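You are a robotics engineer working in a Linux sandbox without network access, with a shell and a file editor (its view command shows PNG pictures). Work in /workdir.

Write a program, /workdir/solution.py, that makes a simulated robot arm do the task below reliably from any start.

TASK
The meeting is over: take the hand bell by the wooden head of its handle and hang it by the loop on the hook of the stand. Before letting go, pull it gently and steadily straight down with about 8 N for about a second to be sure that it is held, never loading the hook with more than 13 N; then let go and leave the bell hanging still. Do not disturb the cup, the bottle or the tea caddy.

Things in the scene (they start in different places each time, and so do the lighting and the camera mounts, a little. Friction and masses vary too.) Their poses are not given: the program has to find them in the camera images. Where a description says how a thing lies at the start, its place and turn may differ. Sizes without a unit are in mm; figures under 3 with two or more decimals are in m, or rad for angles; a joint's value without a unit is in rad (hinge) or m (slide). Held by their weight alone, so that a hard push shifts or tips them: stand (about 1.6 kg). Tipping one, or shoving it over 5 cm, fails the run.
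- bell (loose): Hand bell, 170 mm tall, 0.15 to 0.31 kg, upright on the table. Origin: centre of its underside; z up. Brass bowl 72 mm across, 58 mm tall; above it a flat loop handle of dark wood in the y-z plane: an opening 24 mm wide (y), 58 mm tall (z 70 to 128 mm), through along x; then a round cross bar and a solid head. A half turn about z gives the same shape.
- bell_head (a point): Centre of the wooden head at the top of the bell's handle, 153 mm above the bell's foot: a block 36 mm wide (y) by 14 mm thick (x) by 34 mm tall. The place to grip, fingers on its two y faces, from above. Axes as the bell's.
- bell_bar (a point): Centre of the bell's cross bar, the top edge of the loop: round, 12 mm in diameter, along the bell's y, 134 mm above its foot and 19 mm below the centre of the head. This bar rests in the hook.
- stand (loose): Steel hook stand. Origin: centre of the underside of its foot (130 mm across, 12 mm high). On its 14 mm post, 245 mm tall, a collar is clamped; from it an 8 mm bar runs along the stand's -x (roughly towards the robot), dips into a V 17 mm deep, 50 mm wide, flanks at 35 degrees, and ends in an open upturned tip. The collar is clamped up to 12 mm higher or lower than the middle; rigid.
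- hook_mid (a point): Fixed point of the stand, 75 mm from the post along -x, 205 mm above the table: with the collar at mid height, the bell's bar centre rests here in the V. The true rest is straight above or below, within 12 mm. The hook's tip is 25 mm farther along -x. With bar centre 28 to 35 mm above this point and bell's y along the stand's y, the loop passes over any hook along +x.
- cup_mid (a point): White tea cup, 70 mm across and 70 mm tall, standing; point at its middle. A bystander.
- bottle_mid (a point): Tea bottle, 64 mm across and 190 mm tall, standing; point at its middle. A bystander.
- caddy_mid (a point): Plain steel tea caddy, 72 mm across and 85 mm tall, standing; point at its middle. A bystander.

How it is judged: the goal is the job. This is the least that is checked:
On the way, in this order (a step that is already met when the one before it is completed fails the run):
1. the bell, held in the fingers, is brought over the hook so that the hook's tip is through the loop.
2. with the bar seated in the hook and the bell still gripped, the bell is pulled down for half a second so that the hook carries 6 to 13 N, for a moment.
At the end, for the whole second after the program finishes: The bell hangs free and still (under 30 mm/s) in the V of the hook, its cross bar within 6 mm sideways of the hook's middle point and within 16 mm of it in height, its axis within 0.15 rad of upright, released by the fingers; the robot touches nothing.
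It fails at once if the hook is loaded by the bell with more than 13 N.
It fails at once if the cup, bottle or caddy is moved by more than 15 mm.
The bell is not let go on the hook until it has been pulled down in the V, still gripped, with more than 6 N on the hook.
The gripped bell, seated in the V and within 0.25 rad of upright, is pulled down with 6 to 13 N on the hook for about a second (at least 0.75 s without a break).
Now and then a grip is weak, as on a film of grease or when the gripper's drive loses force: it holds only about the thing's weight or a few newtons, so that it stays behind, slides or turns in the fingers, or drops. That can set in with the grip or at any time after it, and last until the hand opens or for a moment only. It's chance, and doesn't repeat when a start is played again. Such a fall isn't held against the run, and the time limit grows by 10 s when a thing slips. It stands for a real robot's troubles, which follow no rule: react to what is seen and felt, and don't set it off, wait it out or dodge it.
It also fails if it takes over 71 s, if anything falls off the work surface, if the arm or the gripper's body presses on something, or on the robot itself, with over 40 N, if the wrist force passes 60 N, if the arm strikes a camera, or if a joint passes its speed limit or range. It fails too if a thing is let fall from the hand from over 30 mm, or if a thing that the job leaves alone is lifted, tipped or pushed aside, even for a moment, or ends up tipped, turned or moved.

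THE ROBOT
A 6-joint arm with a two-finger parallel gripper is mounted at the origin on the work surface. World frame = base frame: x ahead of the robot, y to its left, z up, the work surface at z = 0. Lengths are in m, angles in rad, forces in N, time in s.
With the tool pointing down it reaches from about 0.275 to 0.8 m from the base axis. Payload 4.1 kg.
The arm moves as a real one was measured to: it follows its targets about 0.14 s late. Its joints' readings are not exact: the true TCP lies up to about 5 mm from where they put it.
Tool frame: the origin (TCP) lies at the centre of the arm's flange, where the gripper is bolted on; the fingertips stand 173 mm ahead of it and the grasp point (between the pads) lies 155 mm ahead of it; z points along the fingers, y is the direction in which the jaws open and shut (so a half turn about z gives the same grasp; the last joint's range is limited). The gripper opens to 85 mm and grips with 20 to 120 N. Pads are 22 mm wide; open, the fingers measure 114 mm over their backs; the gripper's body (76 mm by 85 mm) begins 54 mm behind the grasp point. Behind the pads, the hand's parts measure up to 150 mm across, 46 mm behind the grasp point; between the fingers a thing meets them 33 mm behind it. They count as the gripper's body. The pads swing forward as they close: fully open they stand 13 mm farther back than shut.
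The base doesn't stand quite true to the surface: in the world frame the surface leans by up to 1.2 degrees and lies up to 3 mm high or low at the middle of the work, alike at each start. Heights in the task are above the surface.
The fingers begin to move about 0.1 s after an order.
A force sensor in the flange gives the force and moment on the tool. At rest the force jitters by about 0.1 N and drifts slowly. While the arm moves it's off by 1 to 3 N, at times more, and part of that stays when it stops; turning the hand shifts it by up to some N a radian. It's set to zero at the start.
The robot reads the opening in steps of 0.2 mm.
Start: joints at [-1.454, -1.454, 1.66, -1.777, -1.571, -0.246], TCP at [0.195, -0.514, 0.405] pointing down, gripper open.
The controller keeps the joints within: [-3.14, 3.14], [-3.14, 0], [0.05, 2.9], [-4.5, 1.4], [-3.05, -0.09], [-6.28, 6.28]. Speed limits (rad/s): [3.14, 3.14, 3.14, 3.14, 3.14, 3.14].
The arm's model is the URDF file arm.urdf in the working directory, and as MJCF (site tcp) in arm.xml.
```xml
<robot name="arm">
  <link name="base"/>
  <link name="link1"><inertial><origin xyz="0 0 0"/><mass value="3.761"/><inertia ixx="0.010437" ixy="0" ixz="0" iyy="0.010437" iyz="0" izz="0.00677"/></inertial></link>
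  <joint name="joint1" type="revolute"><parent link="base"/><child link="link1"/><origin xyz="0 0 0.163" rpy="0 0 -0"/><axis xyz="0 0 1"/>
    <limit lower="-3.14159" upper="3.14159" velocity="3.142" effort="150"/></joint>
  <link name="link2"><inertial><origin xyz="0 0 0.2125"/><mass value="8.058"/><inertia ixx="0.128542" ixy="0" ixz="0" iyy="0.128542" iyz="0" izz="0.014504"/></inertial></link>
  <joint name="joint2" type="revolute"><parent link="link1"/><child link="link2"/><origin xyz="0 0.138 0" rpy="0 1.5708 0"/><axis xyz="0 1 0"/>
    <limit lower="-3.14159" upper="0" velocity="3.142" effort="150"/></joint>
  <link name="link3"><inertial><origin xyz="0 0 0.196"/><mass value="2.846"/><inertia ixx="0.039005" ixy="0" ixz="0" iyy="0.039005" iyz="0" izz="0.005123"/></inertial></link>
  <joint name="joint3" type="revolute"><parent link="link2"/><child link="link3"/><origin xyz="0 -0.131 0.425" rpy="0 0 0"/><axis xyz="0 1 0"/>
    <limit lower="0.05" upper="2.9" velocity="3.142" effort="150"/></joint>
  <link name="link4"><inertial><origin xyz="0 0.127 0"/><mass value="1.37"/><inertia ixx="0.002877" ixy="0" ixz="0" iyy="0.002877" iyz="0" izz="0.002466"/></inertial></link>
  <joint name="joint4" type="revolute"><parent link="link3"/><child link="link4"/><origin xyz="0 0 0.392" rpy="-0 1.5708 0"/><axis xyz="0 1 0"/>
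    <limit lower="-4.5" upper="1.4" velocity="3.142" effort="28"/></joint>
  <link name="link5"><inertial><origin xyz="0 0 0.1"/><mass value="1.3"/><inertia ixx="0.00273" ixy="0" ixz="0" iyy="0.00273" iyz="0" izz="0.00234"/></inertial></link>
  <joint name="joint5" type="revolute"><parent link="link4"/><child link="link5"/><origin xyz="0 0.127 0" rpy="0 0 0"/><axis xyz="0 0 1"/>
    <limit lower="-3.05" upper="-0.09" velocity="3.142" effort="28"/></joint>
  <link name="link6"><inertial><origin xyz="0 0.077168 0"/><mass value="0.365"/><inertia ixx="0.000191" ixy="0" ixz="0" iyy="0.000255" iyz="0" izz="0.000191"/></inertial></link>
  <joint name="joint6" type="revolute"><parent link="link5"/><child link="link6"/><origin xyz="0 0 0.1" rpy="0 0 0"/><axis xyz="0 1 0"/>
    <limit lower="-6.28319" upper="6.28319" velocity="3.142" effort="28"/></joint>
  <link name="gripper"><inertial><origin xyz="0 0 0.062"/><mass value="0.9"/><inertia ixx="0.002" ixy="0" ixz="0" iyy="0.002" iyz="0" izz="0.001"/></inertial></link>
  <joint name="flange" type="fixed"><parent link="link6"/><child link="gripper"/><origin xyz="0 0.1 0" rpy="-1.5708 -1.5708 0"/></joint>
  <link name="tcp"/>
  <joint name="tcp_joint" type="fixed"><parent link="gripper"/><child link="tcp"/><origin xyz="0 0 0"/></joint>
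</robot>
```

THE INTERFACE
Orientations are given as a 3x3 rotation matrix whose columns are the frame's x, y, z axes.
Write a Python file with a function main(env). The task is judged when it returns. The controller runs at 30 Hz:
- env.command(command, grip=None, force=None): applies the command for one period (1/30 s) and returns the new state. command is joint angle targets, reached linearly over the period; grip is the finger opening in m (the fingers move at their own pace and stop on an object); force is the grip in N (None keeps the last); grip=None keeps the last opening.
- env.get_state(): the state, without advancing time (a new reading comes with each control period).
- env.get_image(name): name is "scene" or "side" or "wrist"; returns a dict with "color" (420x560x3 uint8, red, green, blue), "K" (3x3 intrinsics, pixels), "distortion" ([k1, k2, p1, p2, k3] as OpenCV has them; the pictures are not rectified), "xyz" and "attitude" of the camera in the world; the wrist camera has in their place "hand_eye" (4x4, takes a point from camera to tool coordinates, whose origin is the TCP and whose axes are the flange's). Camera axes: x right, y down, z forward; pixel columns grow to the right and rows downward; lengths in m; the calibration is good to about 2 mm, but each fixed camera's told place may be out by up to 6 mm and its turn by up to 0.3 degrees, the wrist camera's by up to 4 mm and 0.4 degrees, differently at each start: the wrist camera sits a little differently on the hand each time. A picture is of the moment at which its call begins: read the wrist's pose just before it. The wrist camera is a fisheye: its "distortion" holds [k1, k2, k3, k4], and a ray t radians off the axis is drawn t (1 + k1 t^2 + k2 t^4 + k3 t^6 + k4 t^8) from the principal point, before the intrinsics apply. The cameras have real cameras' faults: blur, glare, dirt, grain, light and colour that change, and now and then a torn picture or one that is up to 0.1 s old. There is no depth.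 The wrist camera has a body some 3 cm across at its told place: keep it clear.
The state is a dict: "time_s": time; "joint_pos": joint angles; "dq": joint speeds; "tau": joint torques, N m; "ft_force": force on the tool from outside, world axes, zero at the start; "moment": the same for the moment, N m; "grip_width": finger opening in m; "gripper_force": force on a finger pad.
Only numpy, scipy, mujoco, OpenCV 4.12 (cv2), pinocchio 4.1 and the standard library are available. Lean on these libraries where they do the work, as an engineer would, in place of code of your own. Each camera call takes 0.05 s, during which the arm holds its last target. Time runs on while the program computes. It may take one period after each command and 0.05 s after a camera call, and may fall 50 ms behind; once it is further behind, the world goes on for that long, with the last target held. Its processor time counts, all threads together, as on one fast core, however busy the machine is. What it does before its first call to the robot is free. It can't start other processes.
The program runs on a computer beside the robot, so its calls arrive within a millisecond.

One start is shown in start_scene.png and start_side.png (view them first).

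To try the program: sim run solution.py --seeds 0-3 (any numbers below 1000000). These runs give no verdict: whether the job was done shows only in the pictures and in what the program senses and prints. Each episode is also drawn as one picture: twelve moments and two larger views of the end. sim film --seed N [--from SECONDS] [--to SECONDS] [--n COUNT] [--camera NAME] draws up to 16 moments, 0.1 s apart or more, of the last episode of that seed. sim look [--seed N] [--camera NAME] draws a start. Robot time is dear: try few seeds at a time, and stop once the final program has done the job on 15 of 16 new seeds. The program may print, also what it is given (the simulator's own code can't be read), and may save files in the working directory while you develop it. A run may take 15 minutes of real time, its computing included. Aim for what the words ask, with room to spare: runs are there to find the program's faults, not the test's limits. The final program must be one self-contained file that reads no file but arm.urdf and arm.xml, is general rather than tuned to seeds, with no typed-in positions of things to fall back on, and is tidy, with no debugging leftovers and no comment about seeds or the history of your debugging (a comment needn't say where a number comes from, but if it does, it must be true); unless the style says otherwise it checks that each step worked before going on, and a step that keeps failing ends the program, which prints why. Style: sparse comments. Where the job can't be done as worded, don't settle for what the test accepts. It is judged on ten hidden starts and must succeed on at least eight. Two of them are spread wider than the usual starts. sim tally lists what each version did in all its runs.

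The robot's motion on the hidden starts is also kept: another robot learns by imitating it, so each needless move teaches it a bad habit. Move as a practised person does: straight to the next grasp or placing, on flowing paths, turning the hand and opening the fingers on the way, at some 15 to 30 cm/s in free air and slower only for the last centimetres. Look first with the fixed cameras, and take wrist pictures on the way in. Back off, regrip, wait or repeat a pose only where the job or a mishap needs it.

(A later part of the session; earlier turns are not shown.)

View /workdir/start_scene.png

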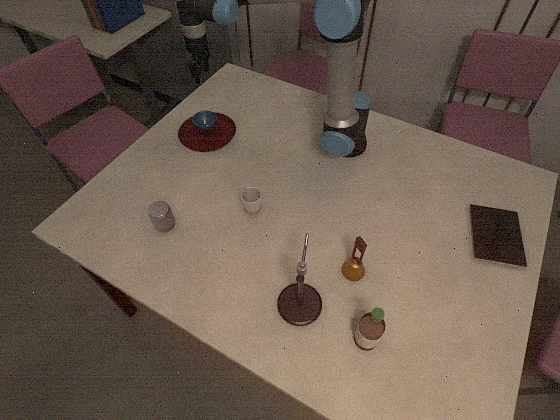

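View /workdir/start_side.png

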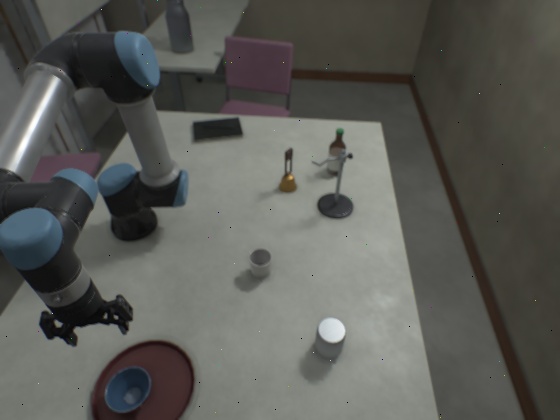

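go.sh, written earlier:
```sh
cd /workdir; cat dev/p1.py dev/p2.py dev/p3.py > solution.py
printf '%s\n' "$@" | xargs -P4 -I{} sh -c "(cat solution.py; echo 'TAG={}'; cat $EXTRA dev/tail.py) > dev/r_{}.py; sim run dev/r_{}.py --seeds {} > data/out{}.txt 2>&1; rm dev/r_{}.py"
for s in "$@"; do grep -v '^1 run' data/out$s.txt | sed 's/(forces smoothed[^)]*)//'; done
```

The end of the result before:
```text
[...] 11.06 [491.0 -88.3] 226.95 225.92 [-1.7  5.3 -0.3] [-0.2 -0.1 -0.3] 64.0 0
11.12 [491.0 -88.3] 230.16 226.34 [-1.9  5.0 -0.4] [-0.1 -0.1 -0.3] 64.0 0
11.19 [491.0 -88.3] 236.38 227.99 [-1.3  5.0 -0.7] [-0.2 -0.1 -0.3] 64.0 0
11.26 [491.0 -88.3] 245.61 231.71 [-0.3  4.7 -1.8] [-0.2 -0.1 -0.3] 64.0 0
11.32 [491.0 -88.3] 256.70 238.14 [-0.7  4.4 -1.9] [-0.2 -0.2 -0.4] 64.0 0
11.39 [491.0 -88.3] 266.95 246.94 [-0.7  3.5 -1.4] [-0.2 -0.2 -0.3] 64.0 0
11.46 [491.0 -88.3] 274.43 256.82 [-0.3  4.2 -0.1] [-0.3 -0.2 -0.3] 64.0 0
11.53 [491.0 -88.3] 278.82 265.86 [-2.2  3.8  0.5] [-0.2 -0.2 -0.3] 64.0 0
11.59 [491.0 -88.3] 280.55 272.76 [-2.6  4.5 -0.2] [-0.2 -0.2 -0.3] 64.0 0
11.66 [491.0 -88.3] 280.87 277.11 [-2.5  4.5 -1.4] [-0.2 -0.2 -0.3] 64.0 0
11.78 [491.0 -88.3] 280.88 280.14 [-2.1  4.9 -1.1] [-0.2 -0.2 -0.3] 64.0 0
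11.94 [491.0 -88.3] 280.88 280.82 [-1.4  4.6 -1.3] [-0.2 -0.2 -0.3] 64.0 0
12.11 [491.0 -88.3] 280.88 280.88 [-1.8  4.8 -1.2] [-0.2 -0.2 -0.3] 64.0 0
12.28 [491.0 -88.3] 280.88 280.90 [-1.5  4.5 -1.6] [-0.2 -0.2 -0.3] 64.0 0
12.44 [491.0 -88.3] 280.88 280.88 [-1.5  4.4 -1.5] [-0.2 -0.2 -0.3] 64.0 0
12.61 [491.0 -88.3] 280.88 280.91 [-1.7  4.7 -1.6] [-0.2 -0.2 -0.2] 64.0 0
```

```bash
cd /workdir; python dev/show.py 0 5.2 7
```

View /workdir/pics/film_28_9.png

View /workdir/pics/z.png

```text
5.22 [596.1 328.9] 152.00 159.88 [2.0 6.7 0.4] [ 1.2 -0.2  0.0] 64.0 0
5.25 [596.1 328.9] 151.06 157.67 [ 3.0  6.0 -0.1] [ 1.1 -0.2  0.0] 64.0 0
5.28 [596.1 328.9] 150.49 155.74 [ 1.6  6.4 -0.7] [ 1.1 -0.2  0.0] 64.0 0
5.32 [596.1 328.9] 150.21 154.11 [ 1.3  6.2 -1.4] [ 1.2 -0.1  0.0] 64.0 0
5.35 [596.1 328.9] 150.11 152.87 [0.8 5.8 0.4] [ 1.1 -0.1  0.0] 64.0 0
5.38 [596.1 328.9] 150.09 151.90 [0.8 5.8 0.1] [ 1.1 -0.1  0.0] 64.0 0
5.42 [596.1 328.9] 150.09 151.21 [ 1.2  5.6 -0.6] [ 1.1 -0.2  0.0] 64.0 0
5.45 [596.1 328.9] 150.09 150.77 [1.7 5.8 0.2] [ 1.1 -0.2  0.0] 64.0 0
5.48 [596.1 328.9] 150.09 150.51 [1.6 5.9 0.0] [ 1.1 -0.2  0.0] 64.0 0
5.52 [596.1 328.9] 150.09 150.36 [1.9 5.8 0.1] [ 1.2 -0.1  0.0] 60.5 0
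5.55 [596.1 328.9] 150.09 150.20 [1.6 6.1 0.4] [ 1.2 -0.2  0.0] 55.8 0
5.58 [596.1 328.9] 150.09 150.16 [ 1.6  6.0 -0.0] [ 1.2 -0.2  0.0] 50.8 0
5.62 [596.1 328.9] 150.09 150.14 [1.5 5.7 0.3] [ 1.1 -0.2  0.0] 45.8 0
5.65 [596.1 328.9] 150.09 150.11 [1.8 5.1 1.5] [-0.4 -0.4  0.0] 40.8 1
5.68 [596.1 328.9] 150.09 150.32 [ 1.8  3.1 12.1] [-3.2 -1.1 -0.0] 36.4 56
5.72 [596.1 328.9] 150.09 150.59 [1.9 5.7 4.0] [-1.1 -0.3  0.1] 35.6 69
5.75 [596.1 328.9] 150.09 150.62 [2.0 5.6 4.8] [-1.2 -0.4  0.0] 35.4 69
5.78 [596.1 328.9] 150.09 150.65 [2.1 5.5 5.0] [-1.3 -0.3  0.0] 35.4 69
5.82 [596.1 328.9] 150.09 150.61 [1.6 5.7 5.1] [-1.2 -0.3  0.0] 35.4 69
5.85 [596.1 328.9] 150.14 150.65 [2.0 5.5 5.0] [-1.3 -0.3  0.0] 35.4 69
5.88 [596.1 328.9] 150.34 150.77 [2.6 5.0 9.5] [-3.5 -1.1  0.0] 35.4 67
5.92 [596.1 328.9] 150.85 150.90 [2.3 5.2 9.2] [-3.4 -0.9 -0.0] 35.4 66
5.95 [596.1 328.9] 151.76 151.06 [2.0 4.8 7.8] [-1.7 -0.5 -0.1] 36.6 30
5.98 [596.0 328.8] 153.11 151.22 [1.3 5.0 3.8] [-0.2  0.5  0.0] 37.3 23
6.02 [596.0 328.7] 154.94 151.44 [0.9 6.0 1.8] [1.4 0.5 0.0] 37.3 21
6.05 [596.0 328.5] 157.42 151.96 [1.3 6.3 1.2] [ 1.8  0.4 -0.0] 37.3 18
6.08 [595.9 328.2] 160.66 152.95 [0.3 6.4 0.6] [2.1 0.3 0.0] 37.3 11
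6.12 [595.7 327.5] 164.70 154.48 [0.8 5.9 3.0] [0.6 0.2 0.1] 36.4 7
6.15 [595.4 326.5] 169.43 156.46 [ 0.9  5.7 -1.9] [0.6 0.2 0.0] 35.9 9
6.18 [594.9 325.0] 174.67 158.98 [ 1.4  5.9 -2.0] [1.4 0.1 0.1] 35.9 13
6.22 [593.9 321.6] 183.00 162.20 [ 2.9  6.2 -2.7] [ 1.4  0.2 -0.0] 35.6 18
6.30 [592.8 317.6] 189.95 173.09 [ 2.6  4.4 -1.1] [0.8 0.1 0.0] 35.4 21
6.33 [591.9 314.4] 195.52 177.11 [ 1.5  4.9 -1.9] [ 1.2  0.8 -0.0] 35.4 21
6.37 [591.2 312.0] 199.69 181.17 [ 1.5  4.9 -3.3] [1.1 0.5 0.0] 35.1 21
6.40 [590.7 310.4] 202.48 185.62 [ 1.3  4.6 -3.3] [1.0 0.3 0.0] 34.6 21
6.43 [590.5 309.6] 203.87 190.12 [ 1.9  4.2 -1.0] [ 1.0 -0.3  0.1] 30.6 0
6.47 [590.5 309.6] 203.87 194.30 [2.5 3.6 0.3] [ 0.8 -0.5  0.0] 25.1 0
6.55 [590.5 309.6] 203.87 200.88 [ 2.5  3.6 -0.2] [ 0.8 -0.4  0.0] 12.0 0
6.58 [590.5 309.6] 203.87 202.11 [ 1.5  4.2 -0.2] [ 0.8 -0.3  0.0] 6.5 0
6.62 [590.5 309.6] 203.87 202.83 [ 0.8  4.2 -0.3] [ 0.8 -0.2  0.0] 1.5 0
6.70 [590.5 309.6] 203.87 203.58 [ 0.6  4.9 -0.6] [0.8 0.0 0.1] 0.0 0
6.73 [590.5 309.6] 203.87 203.70 [ 0.9  4.7 -0.6] [0.8 0.0 0.0] 0.0 0
6.77 [590.5 309.6] 203.87 203.79 [ 1.0  4.4 -0.9] [ 0.8 -0.0  0.0] 0.0 0
6.85 [590.5 309.6] 203.87 203.82 [ 0.7  4.6 -0.8] [ 0.8 -0.0  0.0] 0.0 0
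6.88 [590.5 309.6] 203.87 203.86 [ 0.6  4.1 -1.0] [ 0.8 -0.0  0.1] 0.0 0
6.92 [590.5 309.6] 203.87 203.84 [ 0.8  4.1 -1.0] [0.8 0.0 0.0] 0.0 0
```

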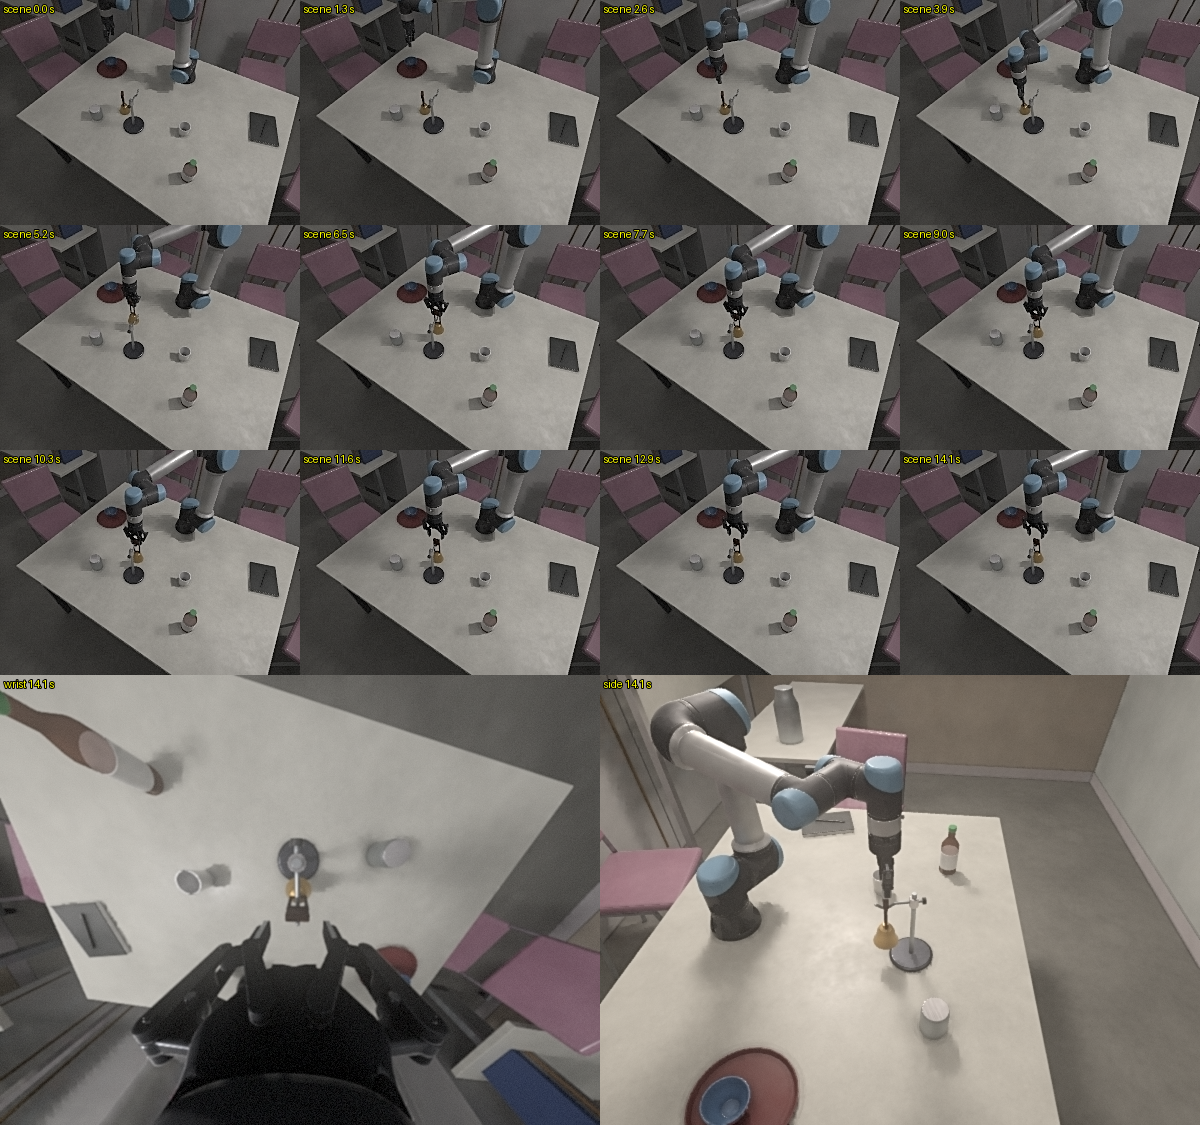

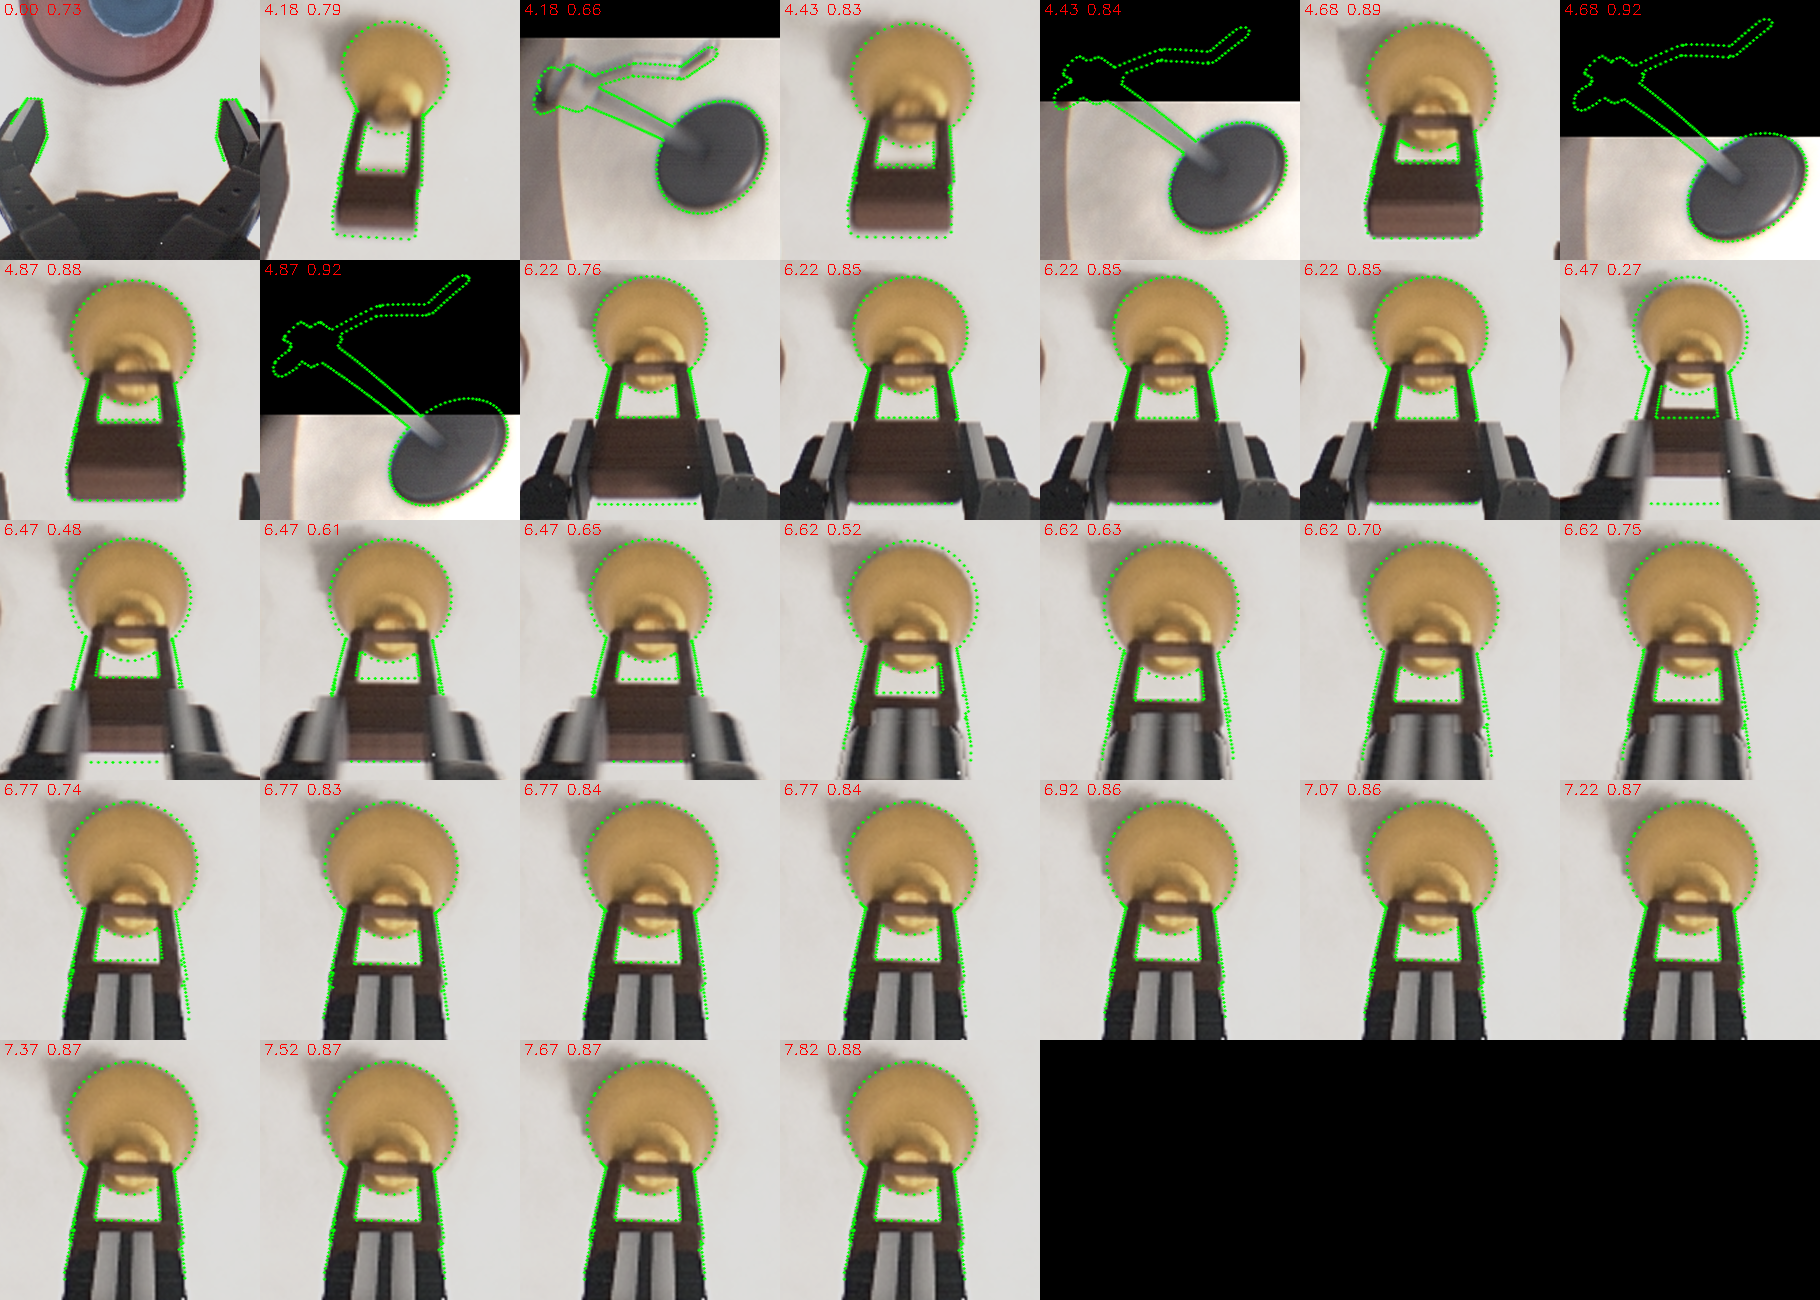

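```bash
cd /workdir; python - <<'E'
s=open('dev/p1.py').read()
s=s.replace('''class Failure(Exception):
    pass
''','''class Failure(Exception):
    """The job cannot go on."""


class Mishap(Exception):
    """A step went wrong and may be tried again."""
''').replace("import copy\n","import copy\nfrom collections import deque\n")
s=s.replace("weight = b ** 2 / (1","weight = sharpness * b ** 2 / (1").replace("        step = np.zeros(self.SIZE)\n","        sharpness = 1 / (1 + np.sum((views[-1].twist / [0.1, 0.1, 0.1, 0.5, 0.5, 0.5]) ** 2) * (not self.on_hand(name)))\n        step = np.zeros(self.SIZE)\n")
s=s.replace("view.project(GRID + height * UP, scene.poses[view.camera])","view.project(GRID + height * UP, scene.pose(view.camera, view))")
a=s.index("    def find(self");b=s.index("CELL = ")
s=s[:a]+'''    def find(self, name, views, guesses, spread, needed=0.65):
        """Adopt the best fit out of several guesses at a thing's pose, if it is a good one."""
        for widths, keep in ((14, 2), 3), ((10, 3, 2), 1):
            fits = [self.fork().place(name, *pose, spread).fitted(name, views, widths) for pose in guesses]
            fits = sorted(fits, key=lambda fit: -fit[1])[:keep]
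            guesses = [result.poses[name] for result, _ in fits]
        result, quality = fits[0]
        if quality > needed:
            self.adopt(result)
        return quality > needed


'''+s[b:]
open('dev/p1.py','w').write(s)
s=open('dev/p2.py').read()
s=s[:s.index("def spheres")]+'''def spheres(opening, bell=None):
    """Rows of x, y, z, radius about the grasp point that cover the hand, its camera, the wrist and a held bell."""
    rows = [[0, s * (opening * 500 + y), z, r] for s in (-1, 1) for y, z, r in ((4, -6, 12), (14, 22, 18), (10, 55, 25))]
    rows = np.array(rows + [[0, 0, 55, 22], [0, 0, 100, 55], [79, 0, 125, 22], [0, 0, 255, 70]]) / 1000
    if bell is None:
        return rows
    balls = [[30 * np.cos(a), 30 * np.sin(a), -146, 8] for a in np.arange(8) * np.pi / 4]
    balls = np.array(balls + [[0, 0, -120, 28], [0, 0, -70, 20], [0, 0, -35, 20], [0, 0, 0, 18]]) / 1000
    balls[:, :3] = (balls[:, :3] @ bell[0].T + bell[1] - REACH * UP) * [1, -1, -1]
    return np.vstack([rows, balls])


def crowding(poses, body, cylinders):
    """For each pose, 0 if the body is 3 cm clear of the cylinders (x, y, radius, bottom, top), 1 if it touches."""
    side = (body[:, 0] + 1j * body[:, 2]) * np.exp(-1j * poses[:, 4:5])
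    flat = poses[:, 0:1] + 1j * poses[:, 1:2] + np.exp(1j * poses[:, 3:4]) * (side.real + 1j * body[:, 1])
    z = (poses[:, 2:3] + side.imag)[..., None]
    x, y, radius, bottom, top = cylinders.T
    gap = np.maximum(abs(flat[..., None] - x - 1j * y) - radius, np.maximum(z - top, bottom - z)).min(2)
    gap = np.minimum(gap, OUTER_REACH - abs(flat)) - body[:, 3]
    return np.maximum(1 - gap.min(1) / 0.03, 0)


def path_cost(controls, body, cylinders):
    path = curve(controls, 30)
    steps = np.linalg.norm(np.diff(path, axis=0) * [1, 1, 1, 0.05, 0.05], axis=1)
    return steps @ (1 + 30 * crowding(path[1:], body, cylinders) ** 2)


def route(before, after, body, cylinders):
    """The via pose between two runs of controls that gives a short path with room to spare."""
    a, b = before[-1], after[0]
    sideways = turn(heading(b - a) * UP) @ Y
    middle = np.r_[(a + b)[:3] / 2, 0.35 * a[3:] + 0.65 * b[3:]]
    vias = [middle + shift(s * sideways + h * UP) for s in (0, -0.04, 0.04, -0.09, 0.09, -0.16, 0.16)
            for h in (0, 0.04, 0.1)]
    return min(vias, key=lambda via: path_cost([*before, via, *after], body, cylinders))
'''
s=s.replace("        self.opening = None\n","        self.opening = None\n        self.history = deque([self.state], 30)\n").replace("self.opening, GRIP_FORCE)\n","self.opening, GRIP_FORCE)\n        self.history.append(self.state)\n")
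open('dev/p2.py','w').write(s)
E
sed -i 's/^HEAD_HEIGHT = .*/OUTER_REACH = 0.9\n&/' dev/p1.py
cat > dev/p3.py <<'E'


class Job:
    def __init__(self, env):
        self.arm = Arm(env)
        self.scene = self.bystanders = self.gripped_at = None
        self.lost = self.regrip = False

    def say(self, text):
        print(f"{self.arm.state['time_s']:5.1f} s  {text}")

    def look_around(self):
        for _ in range(3):
            views = [self.arm.look(camera, 3) for camera in ("scene", "side")]
            wrist = self.arm.look("wrist")
            scene = self.scene = Scene(views + [wrist])
            if not scene.update("pads", [wrist]):
                scene.update("pads", [self.arm.look("wrist", 3)], 0.45)
            maps = survey(scene, views)
            foot, bottle = peaks(maps["stand"], 1)[0], peaks(maps["bottle"], 1)[0]
            stands = [(turn(yaw * UP), foot) for yaw in np.linspace(-1.4, 1.4, 15)]
            if (scene.find("stand", views, stands, [0.004] * 3 + [0.01, 0.01, 0.08], 0.55)
                    and any(self.find_upright(views, place, 0.6) for place in peaks(maps["bell"], 3))):
                break
        else:
            raise Failure("the stand and the bell could not be made out")
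        taken = [foot, bottle, scene.poses["bell"][1] * [1, 1, 0]]
        low = low_things(scene, views, peaks(maps["anything"], 20), taken)
        self.bystanders = [[*bottle[:2], 0.034, -1, 0.15], [*bottle[:2], 0.02, -1, 0.19]]
        self.bystanders += [[*place[:2], 0.042, -1, 0.085] for place in low]

    def find_upright(self, views, place, needed):
        guesses = [(turn(yaw * UP), place + HEAD_HEIGHT * UP) for yaw in np.arange(8) * np.pi / 8]
        return self.scene.find("bell", views, guesses, [0.005, 0.005, 0.004, 0.01, 0.01, 0.2], needed)

    def find_tipped(self, views, place):
        guesses = []
        for yaw in np.arange(16) * np.pi / 8:
            lying = turn(yaw * UP) @ turn(1.74 * Y)
            leaning = turn(0.17 * turn(yaw * UP) @ X) @ turn(self.arm.target[3] * UP)
            guesses += [(R, place + 0.03 * UP + 0.13 * R[:, 2]) for R in (lying, leaning)]
        return self.scene.find("bell", views, guesses, [0.015, 0.015, 0.004, 0.06, 0.06, 0.15], 0.7)

    def find_again(self):
        """Find a bell that left the fingers: on the hook, standing, or tipped."""
        arm, scene = self.arm, self.scene
        if arm.target[2] < HEAD_HEIGHT + 0.03:
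            arm.move([np.r_[arm.target[:2], HEAD_HEIGHT + 0.05, arm.target[3:]]], arrival=CRUISE)
        for _ in range(5):
            arm.wait(0.4)
            views = [arm.look(camera) for camera in ("scene", "side", "wrist")]
            places = peaks(survey(scene, views)["bell"], 2)
            hanging = [(scene.poses["stand"][0], scene.rest() - BAR)]
            if (scene.find("bell", views, hanging, [0.003] * 3 + [0.05] * 3, 0.7)
                    or any(self.find_upright(views, place, 0.75) or self.find_tipped(views, place) for place in places)):
                self.lost = False
                return
        raise Failure("the bell cannot be found again")

    def obstacles(self):
        R, foot = self.scene.poses["stand"]
        z = self.scene.rest()[2]
        hook = [[*(foot + x * R[:, 0])[:2], 0.012, z - 0.016, z + 0.012] for x in np.linspace(-0.092, 0.025, 6)]
        stand = [[*foot[:2], 0.065, -1, foot[2] + 0.012], [*foot[:2], 0.013, -1, foot[2] + 0.245]]
        return np.array(self.bystanders + hook + stand + [[0, 0, 0.19, -1, 1]])

    def bell(self):
        R, p = self.arm.flange() if self.scene.held else (np.eye(3), np.zeros(3))
        r, t = self.scene.poses["bell"]
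        return R @ r, p + R @ t

    def bar_from_rest(self):
        R, p = self.bell()
        return (p + R @ BAR - self.scene.rest()) @ self.scene.poses["stand"][0]

    def threaded(self):
        x, y, z = self.bar_from_rest()
        return -0.026 < x < 0.06 and abs(y) < 0.014 and -0.02 < z < 0.06

    def seated(self):
        return (abs(self.bar_from_rest()) < [0.004, 0.004, 0.006]).all() and self.bell()[0][2, 2] > np.cos(0.1)

    def grasp_pose(self, near_yaw, slant):
        """The hand on the head, slanted against the bell's axis, its fingertips clear of the table."""
        R, p = self.bell()
        yaw = near_yaw + wrap(heading(R[:, 1]) - np.pi / 2 - near_yaw, np.pi)
        pitch = np.arctan2(R[:, 2] @ turn(yaw * UP) @ X, R[2, 2]) + slant
        x, y, z = p + 0.0025 * R[:, 2]
        table = min(p[2] - 0.01, self.scene.poses["stand"][1][2] + 0.005)
        return np.array([x, y, max(z, table + 0.022), yaw, pitch])

    def upright_pose(self, point, place, yaw):
        """The hand pose that holds the bell upright with the given point of it at a place."""
        r, t = self.scene.poses["bell"]
        pose = np.r_[place, yaw, -np.arctan2(r[0, 2], -r[2, 2])]
        return pose - shift(attitude(pose) @ (t + r @ point - REACH * UP))

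    def hook_pose(self, before, above):
        along = self.scene.poses["stand"][0][:, 0]
        yaw = self.arm.target[3] + wrap(heading(along) - self.arm.target[3])
        return self.upright_pose(BAR, self.scene.rest() - before * along + above * UP, yaw)

    def travel(self, marks, watch=None):
        """Play the queue, yielding a wrist picture as the distance left passes each mark."""
        arm = self.arm
        while len(arm.queue):
            arm.step()
            usual = np.median([state["ft_force"] for state in arm.history], axis=0)
            if np.linalg.norm(arm.state["ft_force"] - usual) > 20:
                raise Mishap("the hand ran into something")
            if watch:
                watch()
            if len(marks) and arm.distance_left() < max(marks):
                yield arm.look("wrist")
                marks = [mark for mark in marks if mark < min(arm.distance_left(), max(marks))]

    def choose_grasp(self):
        """Straight from above with the least turning, unless the bell has fallen or is hemmed in."""
        if abs(self.bell()[0][2, 1]) > 0.5:
            raise Failure("the bell lies with a gripping face of its head on the table")
        handy = 0.25 * self.arm.target[3] + 0.75 * heading(self.scene.poses["stand"][0][:, 0])
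        if self.threaded():
            return handy, 0

        def cost(choice):
            pose = self.grasp_pose(*choice)
            tight = max(crowding(pose[None], spheres(OPEN), self.obstacles())[0] - 0.7, 0)
            return 20 * tight + 20 * max(abs(pose[4]) - 1.1, 0) + abs(choice[1]) + abs(pose[4]) + 0.2 * abs(pose[3] - handy)

        return min(((handy + side * np.pi / 2, slant) for side in (-1, 1) for slant in np.arange(-3, 4) * 0.35), key=cost)

    def reach(self):
        arm, scene = self.arm, self.scene
        yaw, slant = self.choose_grasp()
        goal = self.grasp_pose(yaw, slant)
        back, away = shift(-attitude(goal)[:, 2]), arm.target - goal
        height = away @ back
        if np.linalg.norm(away[:3]) < 0.02 and abs(away[3]) < 0.3:
            controls = []
        elif np.linalg.norm((away - height * back) * [1, 1, 1, 0.04, 0.1]) < 0.01 + 0.6 * height < 0.1:
            controls = [goal + 0.85 * height * back]
        else:
            rise = [arm.target + shift(0.08 * UP)] if arm.target[2] < 0.22 else []
            descent = [goal + 0.11 * back, goal + 0.04 * back]
            controls = [*rise, route([arm.target, *rise], descent, spheres(OPEN), self.obstacles()), *descent]
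        arm.opening = OPEN
        arm.start([*controls, goal], arrival=0.06, slow=0.005)
        scene.loosen("bell", [0.002] * 3 + [0.003, 0.003, 0.03])
        seen = False
        for view in self.travel([0.11, 0.07, 0.045, 0.022]):
            scene.loosen("bell", [0.001] * 3 + [0.002, 0.002, 0.01])
            seen |= scene.update("bell", [view], 0.6)
            arm.retarget(self.grasp_pose(goal[3], slant))
            if not seen and arm.distance_left() < 0.05:
                arm.brake()
                seen = scene.update("bell", [arm.look("wrist", 3)], 0.45)
                if not seen:
                    raise Mishap("the bell is not seen under the hand")
                arm.start([self.grasp_pose(goal[3], slant)])
        self.regrip = slant != 0

    def grip(self):
        arm, scene = self.arm, self.scene
        if self.threaded():   # closing swings the pads down, so close softly and rise with it
            for opening in np.linspace(HEAD_WIDTH + 0.008, HEAD_WIDTH - 0.002, 15):
                arm.opening = opening
                arm.target[2] += CREEP * DT
                arm.step()
            arm.retarget(arm.target + shift(0.002 * UP))
        arm.opening = 0.0
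        widths = []
        while len(widths) < 9 or (np.ptp(widths[-3:]) > 0.0005 and len(widths) < 45):
            arm.step()
            widths.append(arm.state["grip_width"])
        if abs(widths[-1] - HEAD_WIDTH) > 0.005:
            raise Mishap("the fingers did not close on the head")
        (R, p), (r, t) = arm.flange(), self.bell()
        r = R.T @ r
        r = turn(np.cross(r[:, 1], Y) * np.sign(r[1, 1])) @ r   # the pads square the head up
        scene.held = True
        scene.place("bell", r, (t - p) @ R * [1, 0, 1], [0.002, 0.001, 0.002, 0.01, 0.02, 0.02])
        self.gripped_at = scene.poses["bell"]

    def open_hand(self):
        self.scene.place("bell", *self.bell(), [0.003] * 3 + [0.03] * 3)
        self.scene.held = False
        self.arm.opening = OPEN
        self.arm.wait(0.2)

    def holding(self):
        return self.scene.held and self.arm.state["grip_width"] > HEAD_WIDTH - 0.005

    def check_held(self):
        if not self.holding():
            raise Mishap("the bell has left the fingers")

    def check_firm(self):
        self.check_held()
        if all(self.arm.history[-i]["gripper_force"] < 0.5 * GRIP_FORCE for i in (1, 2)):
            raise Mishap("the grip has gone weak")

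    def track_held(self, view):
        """Measure the bell in the fingers; true if it has slid or turned since the grip."""
        scene = self.scene
        scene.loosen("bell", [0.0005, 0, 0.001, 0, 0.005, 0])
        result, quality = scene.fitted("bell", [view], (8, 2))
        r, t = scene.poses["bell"]
        for slide in (0.004, 0.016, -0.008):
            if quality < 0.8:
                slipped = scene.fork().place("bell", r, t + slide * UP, [0.002, 0.0005, 0.006, 0.005, 0.08, 0.01])
                other, better = slipped.fitted("bell", [view])
                if better > quality + 0.05:
                    result, quality = other, better
        if quality > 0.55:
            scene.adopt(result)
        (r0, t0), (r, t) = self.gripped_at, scene.poses["bell"]
        return np.linalg.norm(t - t0) > 0.006 or np.linalg.norm(rotvec(r @ r0.T)) > 0.12

    def carry(self):
        """One sweep: up, round to the front of the hook, over its tip and down to just above the V."""
        arm, scene = self.arm, self.scene
        lift = arm.target + shift(0.06 * UP)
        lane = [self.hook_pose(before, THREAD_GAP) for before in (0.1, 0.065, 0.04, 0)]
        via = route([arm.target, lift], lane[:2], spheres(HEAD_WIDTH, scene.poses["bell"]), self.obstacles())
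        arm.start([lift, via, lane[0], *lane[2:], self.hook_pose(0, SEAT_GAP)], arrival=0.055, slow=0.035)
        scene.loosen("stand", [0.002] * 3 + [0.003, 0.003, 0.02])
        marks = [*np.arange(arm.distance_left() - 0.02, 0.17, -0.1), 0.135, 0.105, 0.08, 0.058, 0.038, 0.018]
        sightings = 0
        for view in self.travel(marks, self.check_firm):
            if self.track_held(view):
                raise Mishap("the bell slips in the fingers")
            if arm.distance_left() < 0.22:
                scene.loosen("stand", [0.0005] * 3 + [0.001, 0.001, 0.003])
                sightings += scene.update("stand", [view], 0.65)
                arm.retarget(self.hook_pose(0, SEAT_GAP))
            if arm.distance_left() < 0.08 and sightings < 2:
                arm.brake()
                sightings += sum(scene.update("stand", [arm.look("wrist", 3)], 0.5) for _ in range(3))
                if sightings < 2:
                    raise Mishap("the hook is not seen from the wrist")
                arm.start([self.hook_pose(0.04, THREAD_GAP), self.hook_pose(0, THREAD_GAP), self.hook_pose(0, SEAT_GAP)])

    def centre(self):
        """Bring a bell that is already over the hook to just above the V."""
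        self.track_held(self.arm.look("wrist"))
        x, _, z = self.bar_from_rest()
        height = max(z, SEAT_GAP + 0.7 * min(abs(x), 0.025))
        self.arm.move([self.hook_pose(-x, height), self.hook_pose(0, height), self.hook_pose(0, SEAT_GAP)], arrival=0.03)

    def wrench(self, state):
        """Upward force, and force along the hook; the latter from the moment, which is less noisy."""
        across = turn(self.arm.target[3] * UP) @ Y
        return np.array([state["ft_force"][2], -state["moment"] @ across / (REACH - BAR[2])])

    def comply(self, load, push, wanted):
        """One period of force control: slide down the flanks of the V and bring the load to the wanted one."""
        wanted = max(wanted - 3 * max(abs(push) - 0.7, 0), 0)
        sink = np.clip(0.0005 * (wanted - load), -2 * CREEP, CREEP)
        slide = np.clip(0.0007 * push, -CREEP, CREEP)
        self.arm.target += shift(turn(self.arm.target[3] * UP) @ [slide, 0, -sink]) * DT
        self.arm.step()
        self.check_held()

    def tare(self):
        """The reading with the bell's weight on the hand, taken while creeping over the gap."""
        before = np.median([self.wrench(state) for state in self.arm.history], axis=0)
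        readings = []
        for _ in range(16):
            readings.append(self.wrench(self.arm.state))
            self.comply(3 * max(readings[-1][0] - before[0] - 2, 0), 0, HOOK_LOAD)
        tare = np.mean(readings[7:], axis=0)
        return before if tare[0] > before[0] + 2 else tare

    def pull(self):
        arm = self.arm
        floor = arm.target[2] - SEAT_GAP - 0.012
        tare = self.tare()
        felt, steady = np.zeros(2), []
        deadline = arm.state["time_s"] + 10
        while len(steady) * DT < 1.05:
            if arm.target[2] < floor or arm.state["time_s"] > deadline:
                self.regrip = True
                raise Mishap("the pull does not build up")
            self.comply(*felt, HOOK_LOAD)
            felt += 0.6 * (self.wrench(arm.state) - tare - felt)
            steady = steady + [felt[0]] if abs(felt[0] - HOOK_LOAD) < (2 if steady else 1.3) and abs(felt[1]) < 2 else []
        for _ in range(3):
            self.track_held(arm.look("wrist"))
            if self.seated():
                break
        else:
            self.regrip = True
            raise Mishap("the bar is not seated in the V")
        self.say(f"the hook carried {np.mean(steady):.1f} N for {len(steady) * DT:.1f} s")
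        for _ in range(7):
            self.comply(*(self.wrench(arm.state) - tare), 2.5)

    def release(self):
        arm, scene = self.arm, self.scene
        self.open_hand()
        arm.move([arm.target + shift(0.055 * UP)], arrival=CRUISE)
        bowls = deque(maxlen=7)
        for count in range(150):
            arm.step()
            scene.loosen("bell", [0.0005] * 3 + [0.02] * 3)
            if scene.update("bell", [arm.look("wrist")], 0.5):
                R, p = self.bell()
                bowls.append((p - 0.13 * R[:, 2])[:2])
            if (len(bowls) == bowls.maxlen and np.ptp(bowls, axis=0).max() < 0.002) or (count > 15 and not bowls):
                break
        else:
            raise Failure("the bell keeps swinging")
        if not bowls or not self.seated():
            raise Mishap("the bell is not seen hanging in the V")

    def put_down(self):
        """Stand the bell on the nearest free bit of table, to take a fresh grip."""
        arm, scene = self.arm, self.scene
        if self.threaded():
            arm.start([self.hook_pose(0, THREAD_GAP), self.hook_pose(0.02, THREAD_GAP), self.hook_pose(0.09, THREAD_GAP)],
                      slow=0.1)
            for view in self.travel([0.1, 0.085, 0.07, 0.02], self.check_held):
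                self.track_held(view)
                arm.retarget(self.hook_pose(0.09, THREAD_GAP))
        R, head = self.bell()
        below = np.r_[head[:2], scene.poses["stand"][1][2] + 0.004]
        body, obstacles, sole = spheres(OPEN, scene.poses["bell"]), self.obstacles(), -HEAD_HEIGHT * UP

        def controls(spot, lift):
            goal = self.upright_pose(sole, spot, arm.target[3])
            top = goal[2] + lift
            rise = [np.r_[arm.target[:2], top, arm.target[3:]]] if top > arm.target[2] else []
            return [*rise, np.r_[goal[:2], max(top, (top + arm.target[2]) / 2), goal[3:]], goal]

        def cost(plan):
            path = controls(*plan)
            return path_cost([arm.target, *path], body, obstacles) + 5 * max(crowding(path[-1][None], body, obstacles)[0] - 0.5, 0)

        lifts = (0.01, 0.04) if R[2, 2] > 0.9 else (0.04,)
        plan = below, 0 if R[2, 2] > 0.99 else lifts[0]
        if cost(plan) > 0.15:
            plan = min([plan] + [(below + distance * turn(yaw * UP) @ X, lift) for distance in (0.04, 0.08, 0.14)
                                 for yaw in np.arange(10) * np.pi / 5 for lift in lifts], key=cost)
        arm.start(controls(*plan), slow=0.005)
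        for view in self.travel([0.15, 0.06, 0.035, 0.015], self.check_held):
            self.track_held(view)
            arm.retarget(controls(*plan)[-1])
        free = np.median([state["ft_force"][2] for state in list(arm.history)[-10:]])
        for _ in range(16):
            if arm.state["ft_force"][2] > free + 3:
                break
            arm.target[2] -= 0.015 * DT
            arm.step()
        self.open_hand()
        arm.wait(0.15)
        self.lost = not scene.update("bell", [arm.look("wrist")], 0.7)

    def take_stock(self):
        self.arm.brake()
        self.arm.wait(0.15)
        if self.holding():
            self.track_held(self.arm.look("wrist"))
        if self.holding():
            self.regrip |= not self.threaded()
        else:
            self.open_hand()
            self.lost = True

    def attempt(self):
        while not self.scene.held or self.regrip:
            if self.arm.state["time_s"] > LAST_START:
                raise Failure("there is no time left for another try")
            if self.scene.held:
                self.put_down()
            if self.lost:
                self.find_again()
            self.reach()
            self.grip()
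        if self.threaded():
            self.centre()
        else:
            self.carry()
        self.pull()
        self.release()

    def run(self):
        self.look_around()
        for _ in range(7):
            try:
                self.attempt()
                return self.say("the bell hangs still in the V")
            except Mishap as mishap:
                self.say(mishap)
                self.take_stock()
        raise Failure("too many mishaps")


def main(env):
    job = Job(env)
    try:
        job.run()
    except Failure as failure:
        job.say(f"giving up: {failure}")
E
sed -i 's/^OUTER_REACH = .*/&\nLAST_START = 60/' dev/p1.py
cat >> dev/tail.py <<'E'
_say=Job.say
def say(self,t):
    try: t=f"{t}  bar={np.round(self.bar_from_rest()*1e3,1)} tilt={np.arccos(self.bell()[0][2,2]):.3f}"
    except Exception: pass
    _say(self,t)
Job.say=say
_L['ph']=[]
def _wrap(n):
    f=getattr(Job,n)
    def g(self,*a):
        global PHASE,JOB
        PHASE,JOB=n,self;_L['ph'].append((n,self.arm.state['time_s'])); r=f(self,*a)
        if n=='tare': _L.setdefault('tare',[]).append((self.arm.state['time_s'],r));PHASE='pull'
        _L['by']=self.bystanders
        return r
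    setattr(Job,n,g)
PHASE=''
for n in 'reach grip carry centre pull tare release put_down find_again'.split(): _wrap(n)
_m2=main
def main(env):
    _m2(env); print(' '.join('%s %.1f'%p for p in _L['ph'] if p[0]!='tare'))
    T=np.array([s[2]['time_s'] for s in _L['steps']]);F=np.array([s[2]['ft_force'][2] for s in _L['steps']])
    g=[t for n,t in _L['ph'] if n=='grip']
    o='gripFz '+' '.join('%.1f'%(F[(T>t)&(T<t+1)].max()-F[(T>t)&(T<t+.15)].mean()) for t in g)
    if 'tare' in _L:
        t,r=_L['tare'][-1];tr=_L['ph'][-1][1];f=F[(T>t)&(T<tr+.2)]-r[0]
        o+=' peak %.1f  >6N %.2fs  weight %.1f'%(f.max(),(f>6).sum()/30,F[(T>tr+.16)&(T<tr+.35)].mean()-r[0])
    print(o)
E
bash dev/go.sh 0 3 4 5 8 12 15 16
```

```text
seed 0: ran (16.52 s, 0.38 s of it while the program computed)
  peaks : {'wrist_N': 7.0, 'joint_speed': 0.53}
  printed:
     13.2 s  the hook carried 8.7 N for 1.1 s  bar=[-1.4  0.1  1.5] tilt=0.002
     15.0 s  the bell hangs still in the V  bar=[-1.3  0.6  1.3] tilt=0.013
    reach 0.0 grip 5.4 carry 5.8 pull 9.8 release 13.5
    gripFz 9.5 peak 9.2  >6N 1.63s  weight 1.9
seed 0 drawn, picture: /workdir/pics/film_31_0.png
seed 3: ran (16.32 s, 0.41 s of it while the program computed)
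  peaks : {'wrist_N': 9.69, 'joint_speed': 0.26}
  printed:
     13.0 s  the hook carried 8.8 N for 1.1 s  bar=[-1.  -0.1  0.8] tilt=0.003
     14.8 s  the bell hangs still in the V  bar=[-1.1  0.1  0.3] tilt=0.010
    reach 0.0 grip 5.2 carry 5.6 pull 9.7 release 13.3
    gripFz 17.0 peak 9.2  >6N 1.77s  weight 1.2
seed 3 drawn, picture: /workdir/pics/film_30_3.png
seed 4: ran (15.29 s, 0.38 s of it while the program computed)
  peaks : {'wrist_N': 8.54, 'joint_speed': 0.28}
  printed:
     12.0 s  the hook carried 8.8 N for 1.1 s  bar=[-1.1  0.   1.4] tilt=0.002
     13.8 s  the bell hangs still in the V  bar=[-1.   0.3  1.3] tilt=0.015
    reach 0.0 grip 5.3 carry 5.7 pull 8.8 release 12.3
    gripFz 13.7 peak 9.3  >6N 1.63s  weight 2.1
seed 4 drawn, picture: /workdir/pics/film_32_4.png
seed 5: ran (14.55 s, 0.38 s of it while the program computed)
  peaks : {'wrist_N': 8.9, 'joint_speed': 0.58}
  printed:
     11.3 s  the hook carried 8.7 N for 1.1 s  bar=[-0.3  0.1  0.4] tilt=0.002
     13.1 s  the bell hangs still in the V  bar=[-0.3  0.2  0.4] tilt=0.008
    reach 0.0 grip 5.0 carry 5.4 pull 8.2 release 11.6
    gripFz 15.5 peak 9.2  >6N 1.73s  weight 3.1
seed 5 drawn, picture: /workdir/pics/film_29_5.png
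seed 8: ran (14.66 s, 0.36 s of it while the program computed)
  peaks : {'wrist_N': 9.62, 'joint_speed': 0.26}
  printed:
     11.4 s  the hook carried 8.7 N for 1.1 s  bar=[-1.2 -0.1  1.3] tilt=0.001
     13.2 s  the bell hangs still in the V  bar=[-1.1 -0.1  1.1] tilt=0.010
    reach 0.0 grip 4.7 carry 5.1 pull 8.2 release 11.7
    gripFz 19.7 peak 9.2  >6N 1.47s  weight 2.1
seed 8 drawn, picture: /workdir/pics/film_33_8.png
seed 12: ran (15.01 s, 0.36 s of it while the program computed)
  peaks : {'wrist_N': 7.2, 'joint_speed': 0.17}
  printed:
     11.7 s  the hook carried 8.5 N for 1.1 s  bar=[-0.7  0.1  0.1] tilt=0.003
     13.5 s  the bell hangs still in the V  bar=[-0.6  0.2 -0.5] tilt=0.010
    reach 0.0 grip 3.6 carry 4.0 pull 8.5 release 12.0
    gripFz 13.0 peak 9.2  >6N 1.47s  weight 2.8
seed 12 drawn, picture: /workdir/pics/film_34_12.png
seed 15: ran (20.65 s, 0.38 s of it while the program computed)
  peaks : {'wrist_N': 23.31, 'joint_speed': 0.49}
  printed:
      8.8 s  the grip has gone weak  bar=[-99.1  32.2 -26.4] tilt=0.012
     17.4 s  the hook carried 8.7 N for 1.1 s  bar=[-1.   0.1  1.1] tilt=0.002
     19.1 s  the bell hangs still in the V  bar=[-1.2  0.5  0.4] tilt=0.011
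    reach 0.0 grip 4.8 put_down 5.2 reach 6.7 grip 7.8 carry 8.2 put_down 9.2 reach 10.8 grip 11.2 carry 11.6 pull 14.1 release 17.6
    gripFz 18.8 5.7 9.2 peak 9.6  >6N 1.60s  weight 2.2
seed 15 drawn, picture: /workdir/pics/film_35_15.png
seed 16: ran (13.64 s, 0.38 s of it while the program computed)
  peaks : {'wrist_N': 7.22, 'joint_speed': 0.44}
  printed:
     10.4 s  the hook carried 8.7 N for 1.1 s  bar=[-1.  -0.   1.2] tilt=0.003
     12.1 s  the bell hangs still in the V  bar=[-0.6  0.1  1.1] tilt=0.009
    reach 0.0 grip 3.9 carry 4.3 pull 7.2 release 10.6
    gripFz 13.3 peak 9.4  >6N 1.63s  weight 3.0
seed 16 drawn, picture: /workdir/pics/film_36_16.png
```

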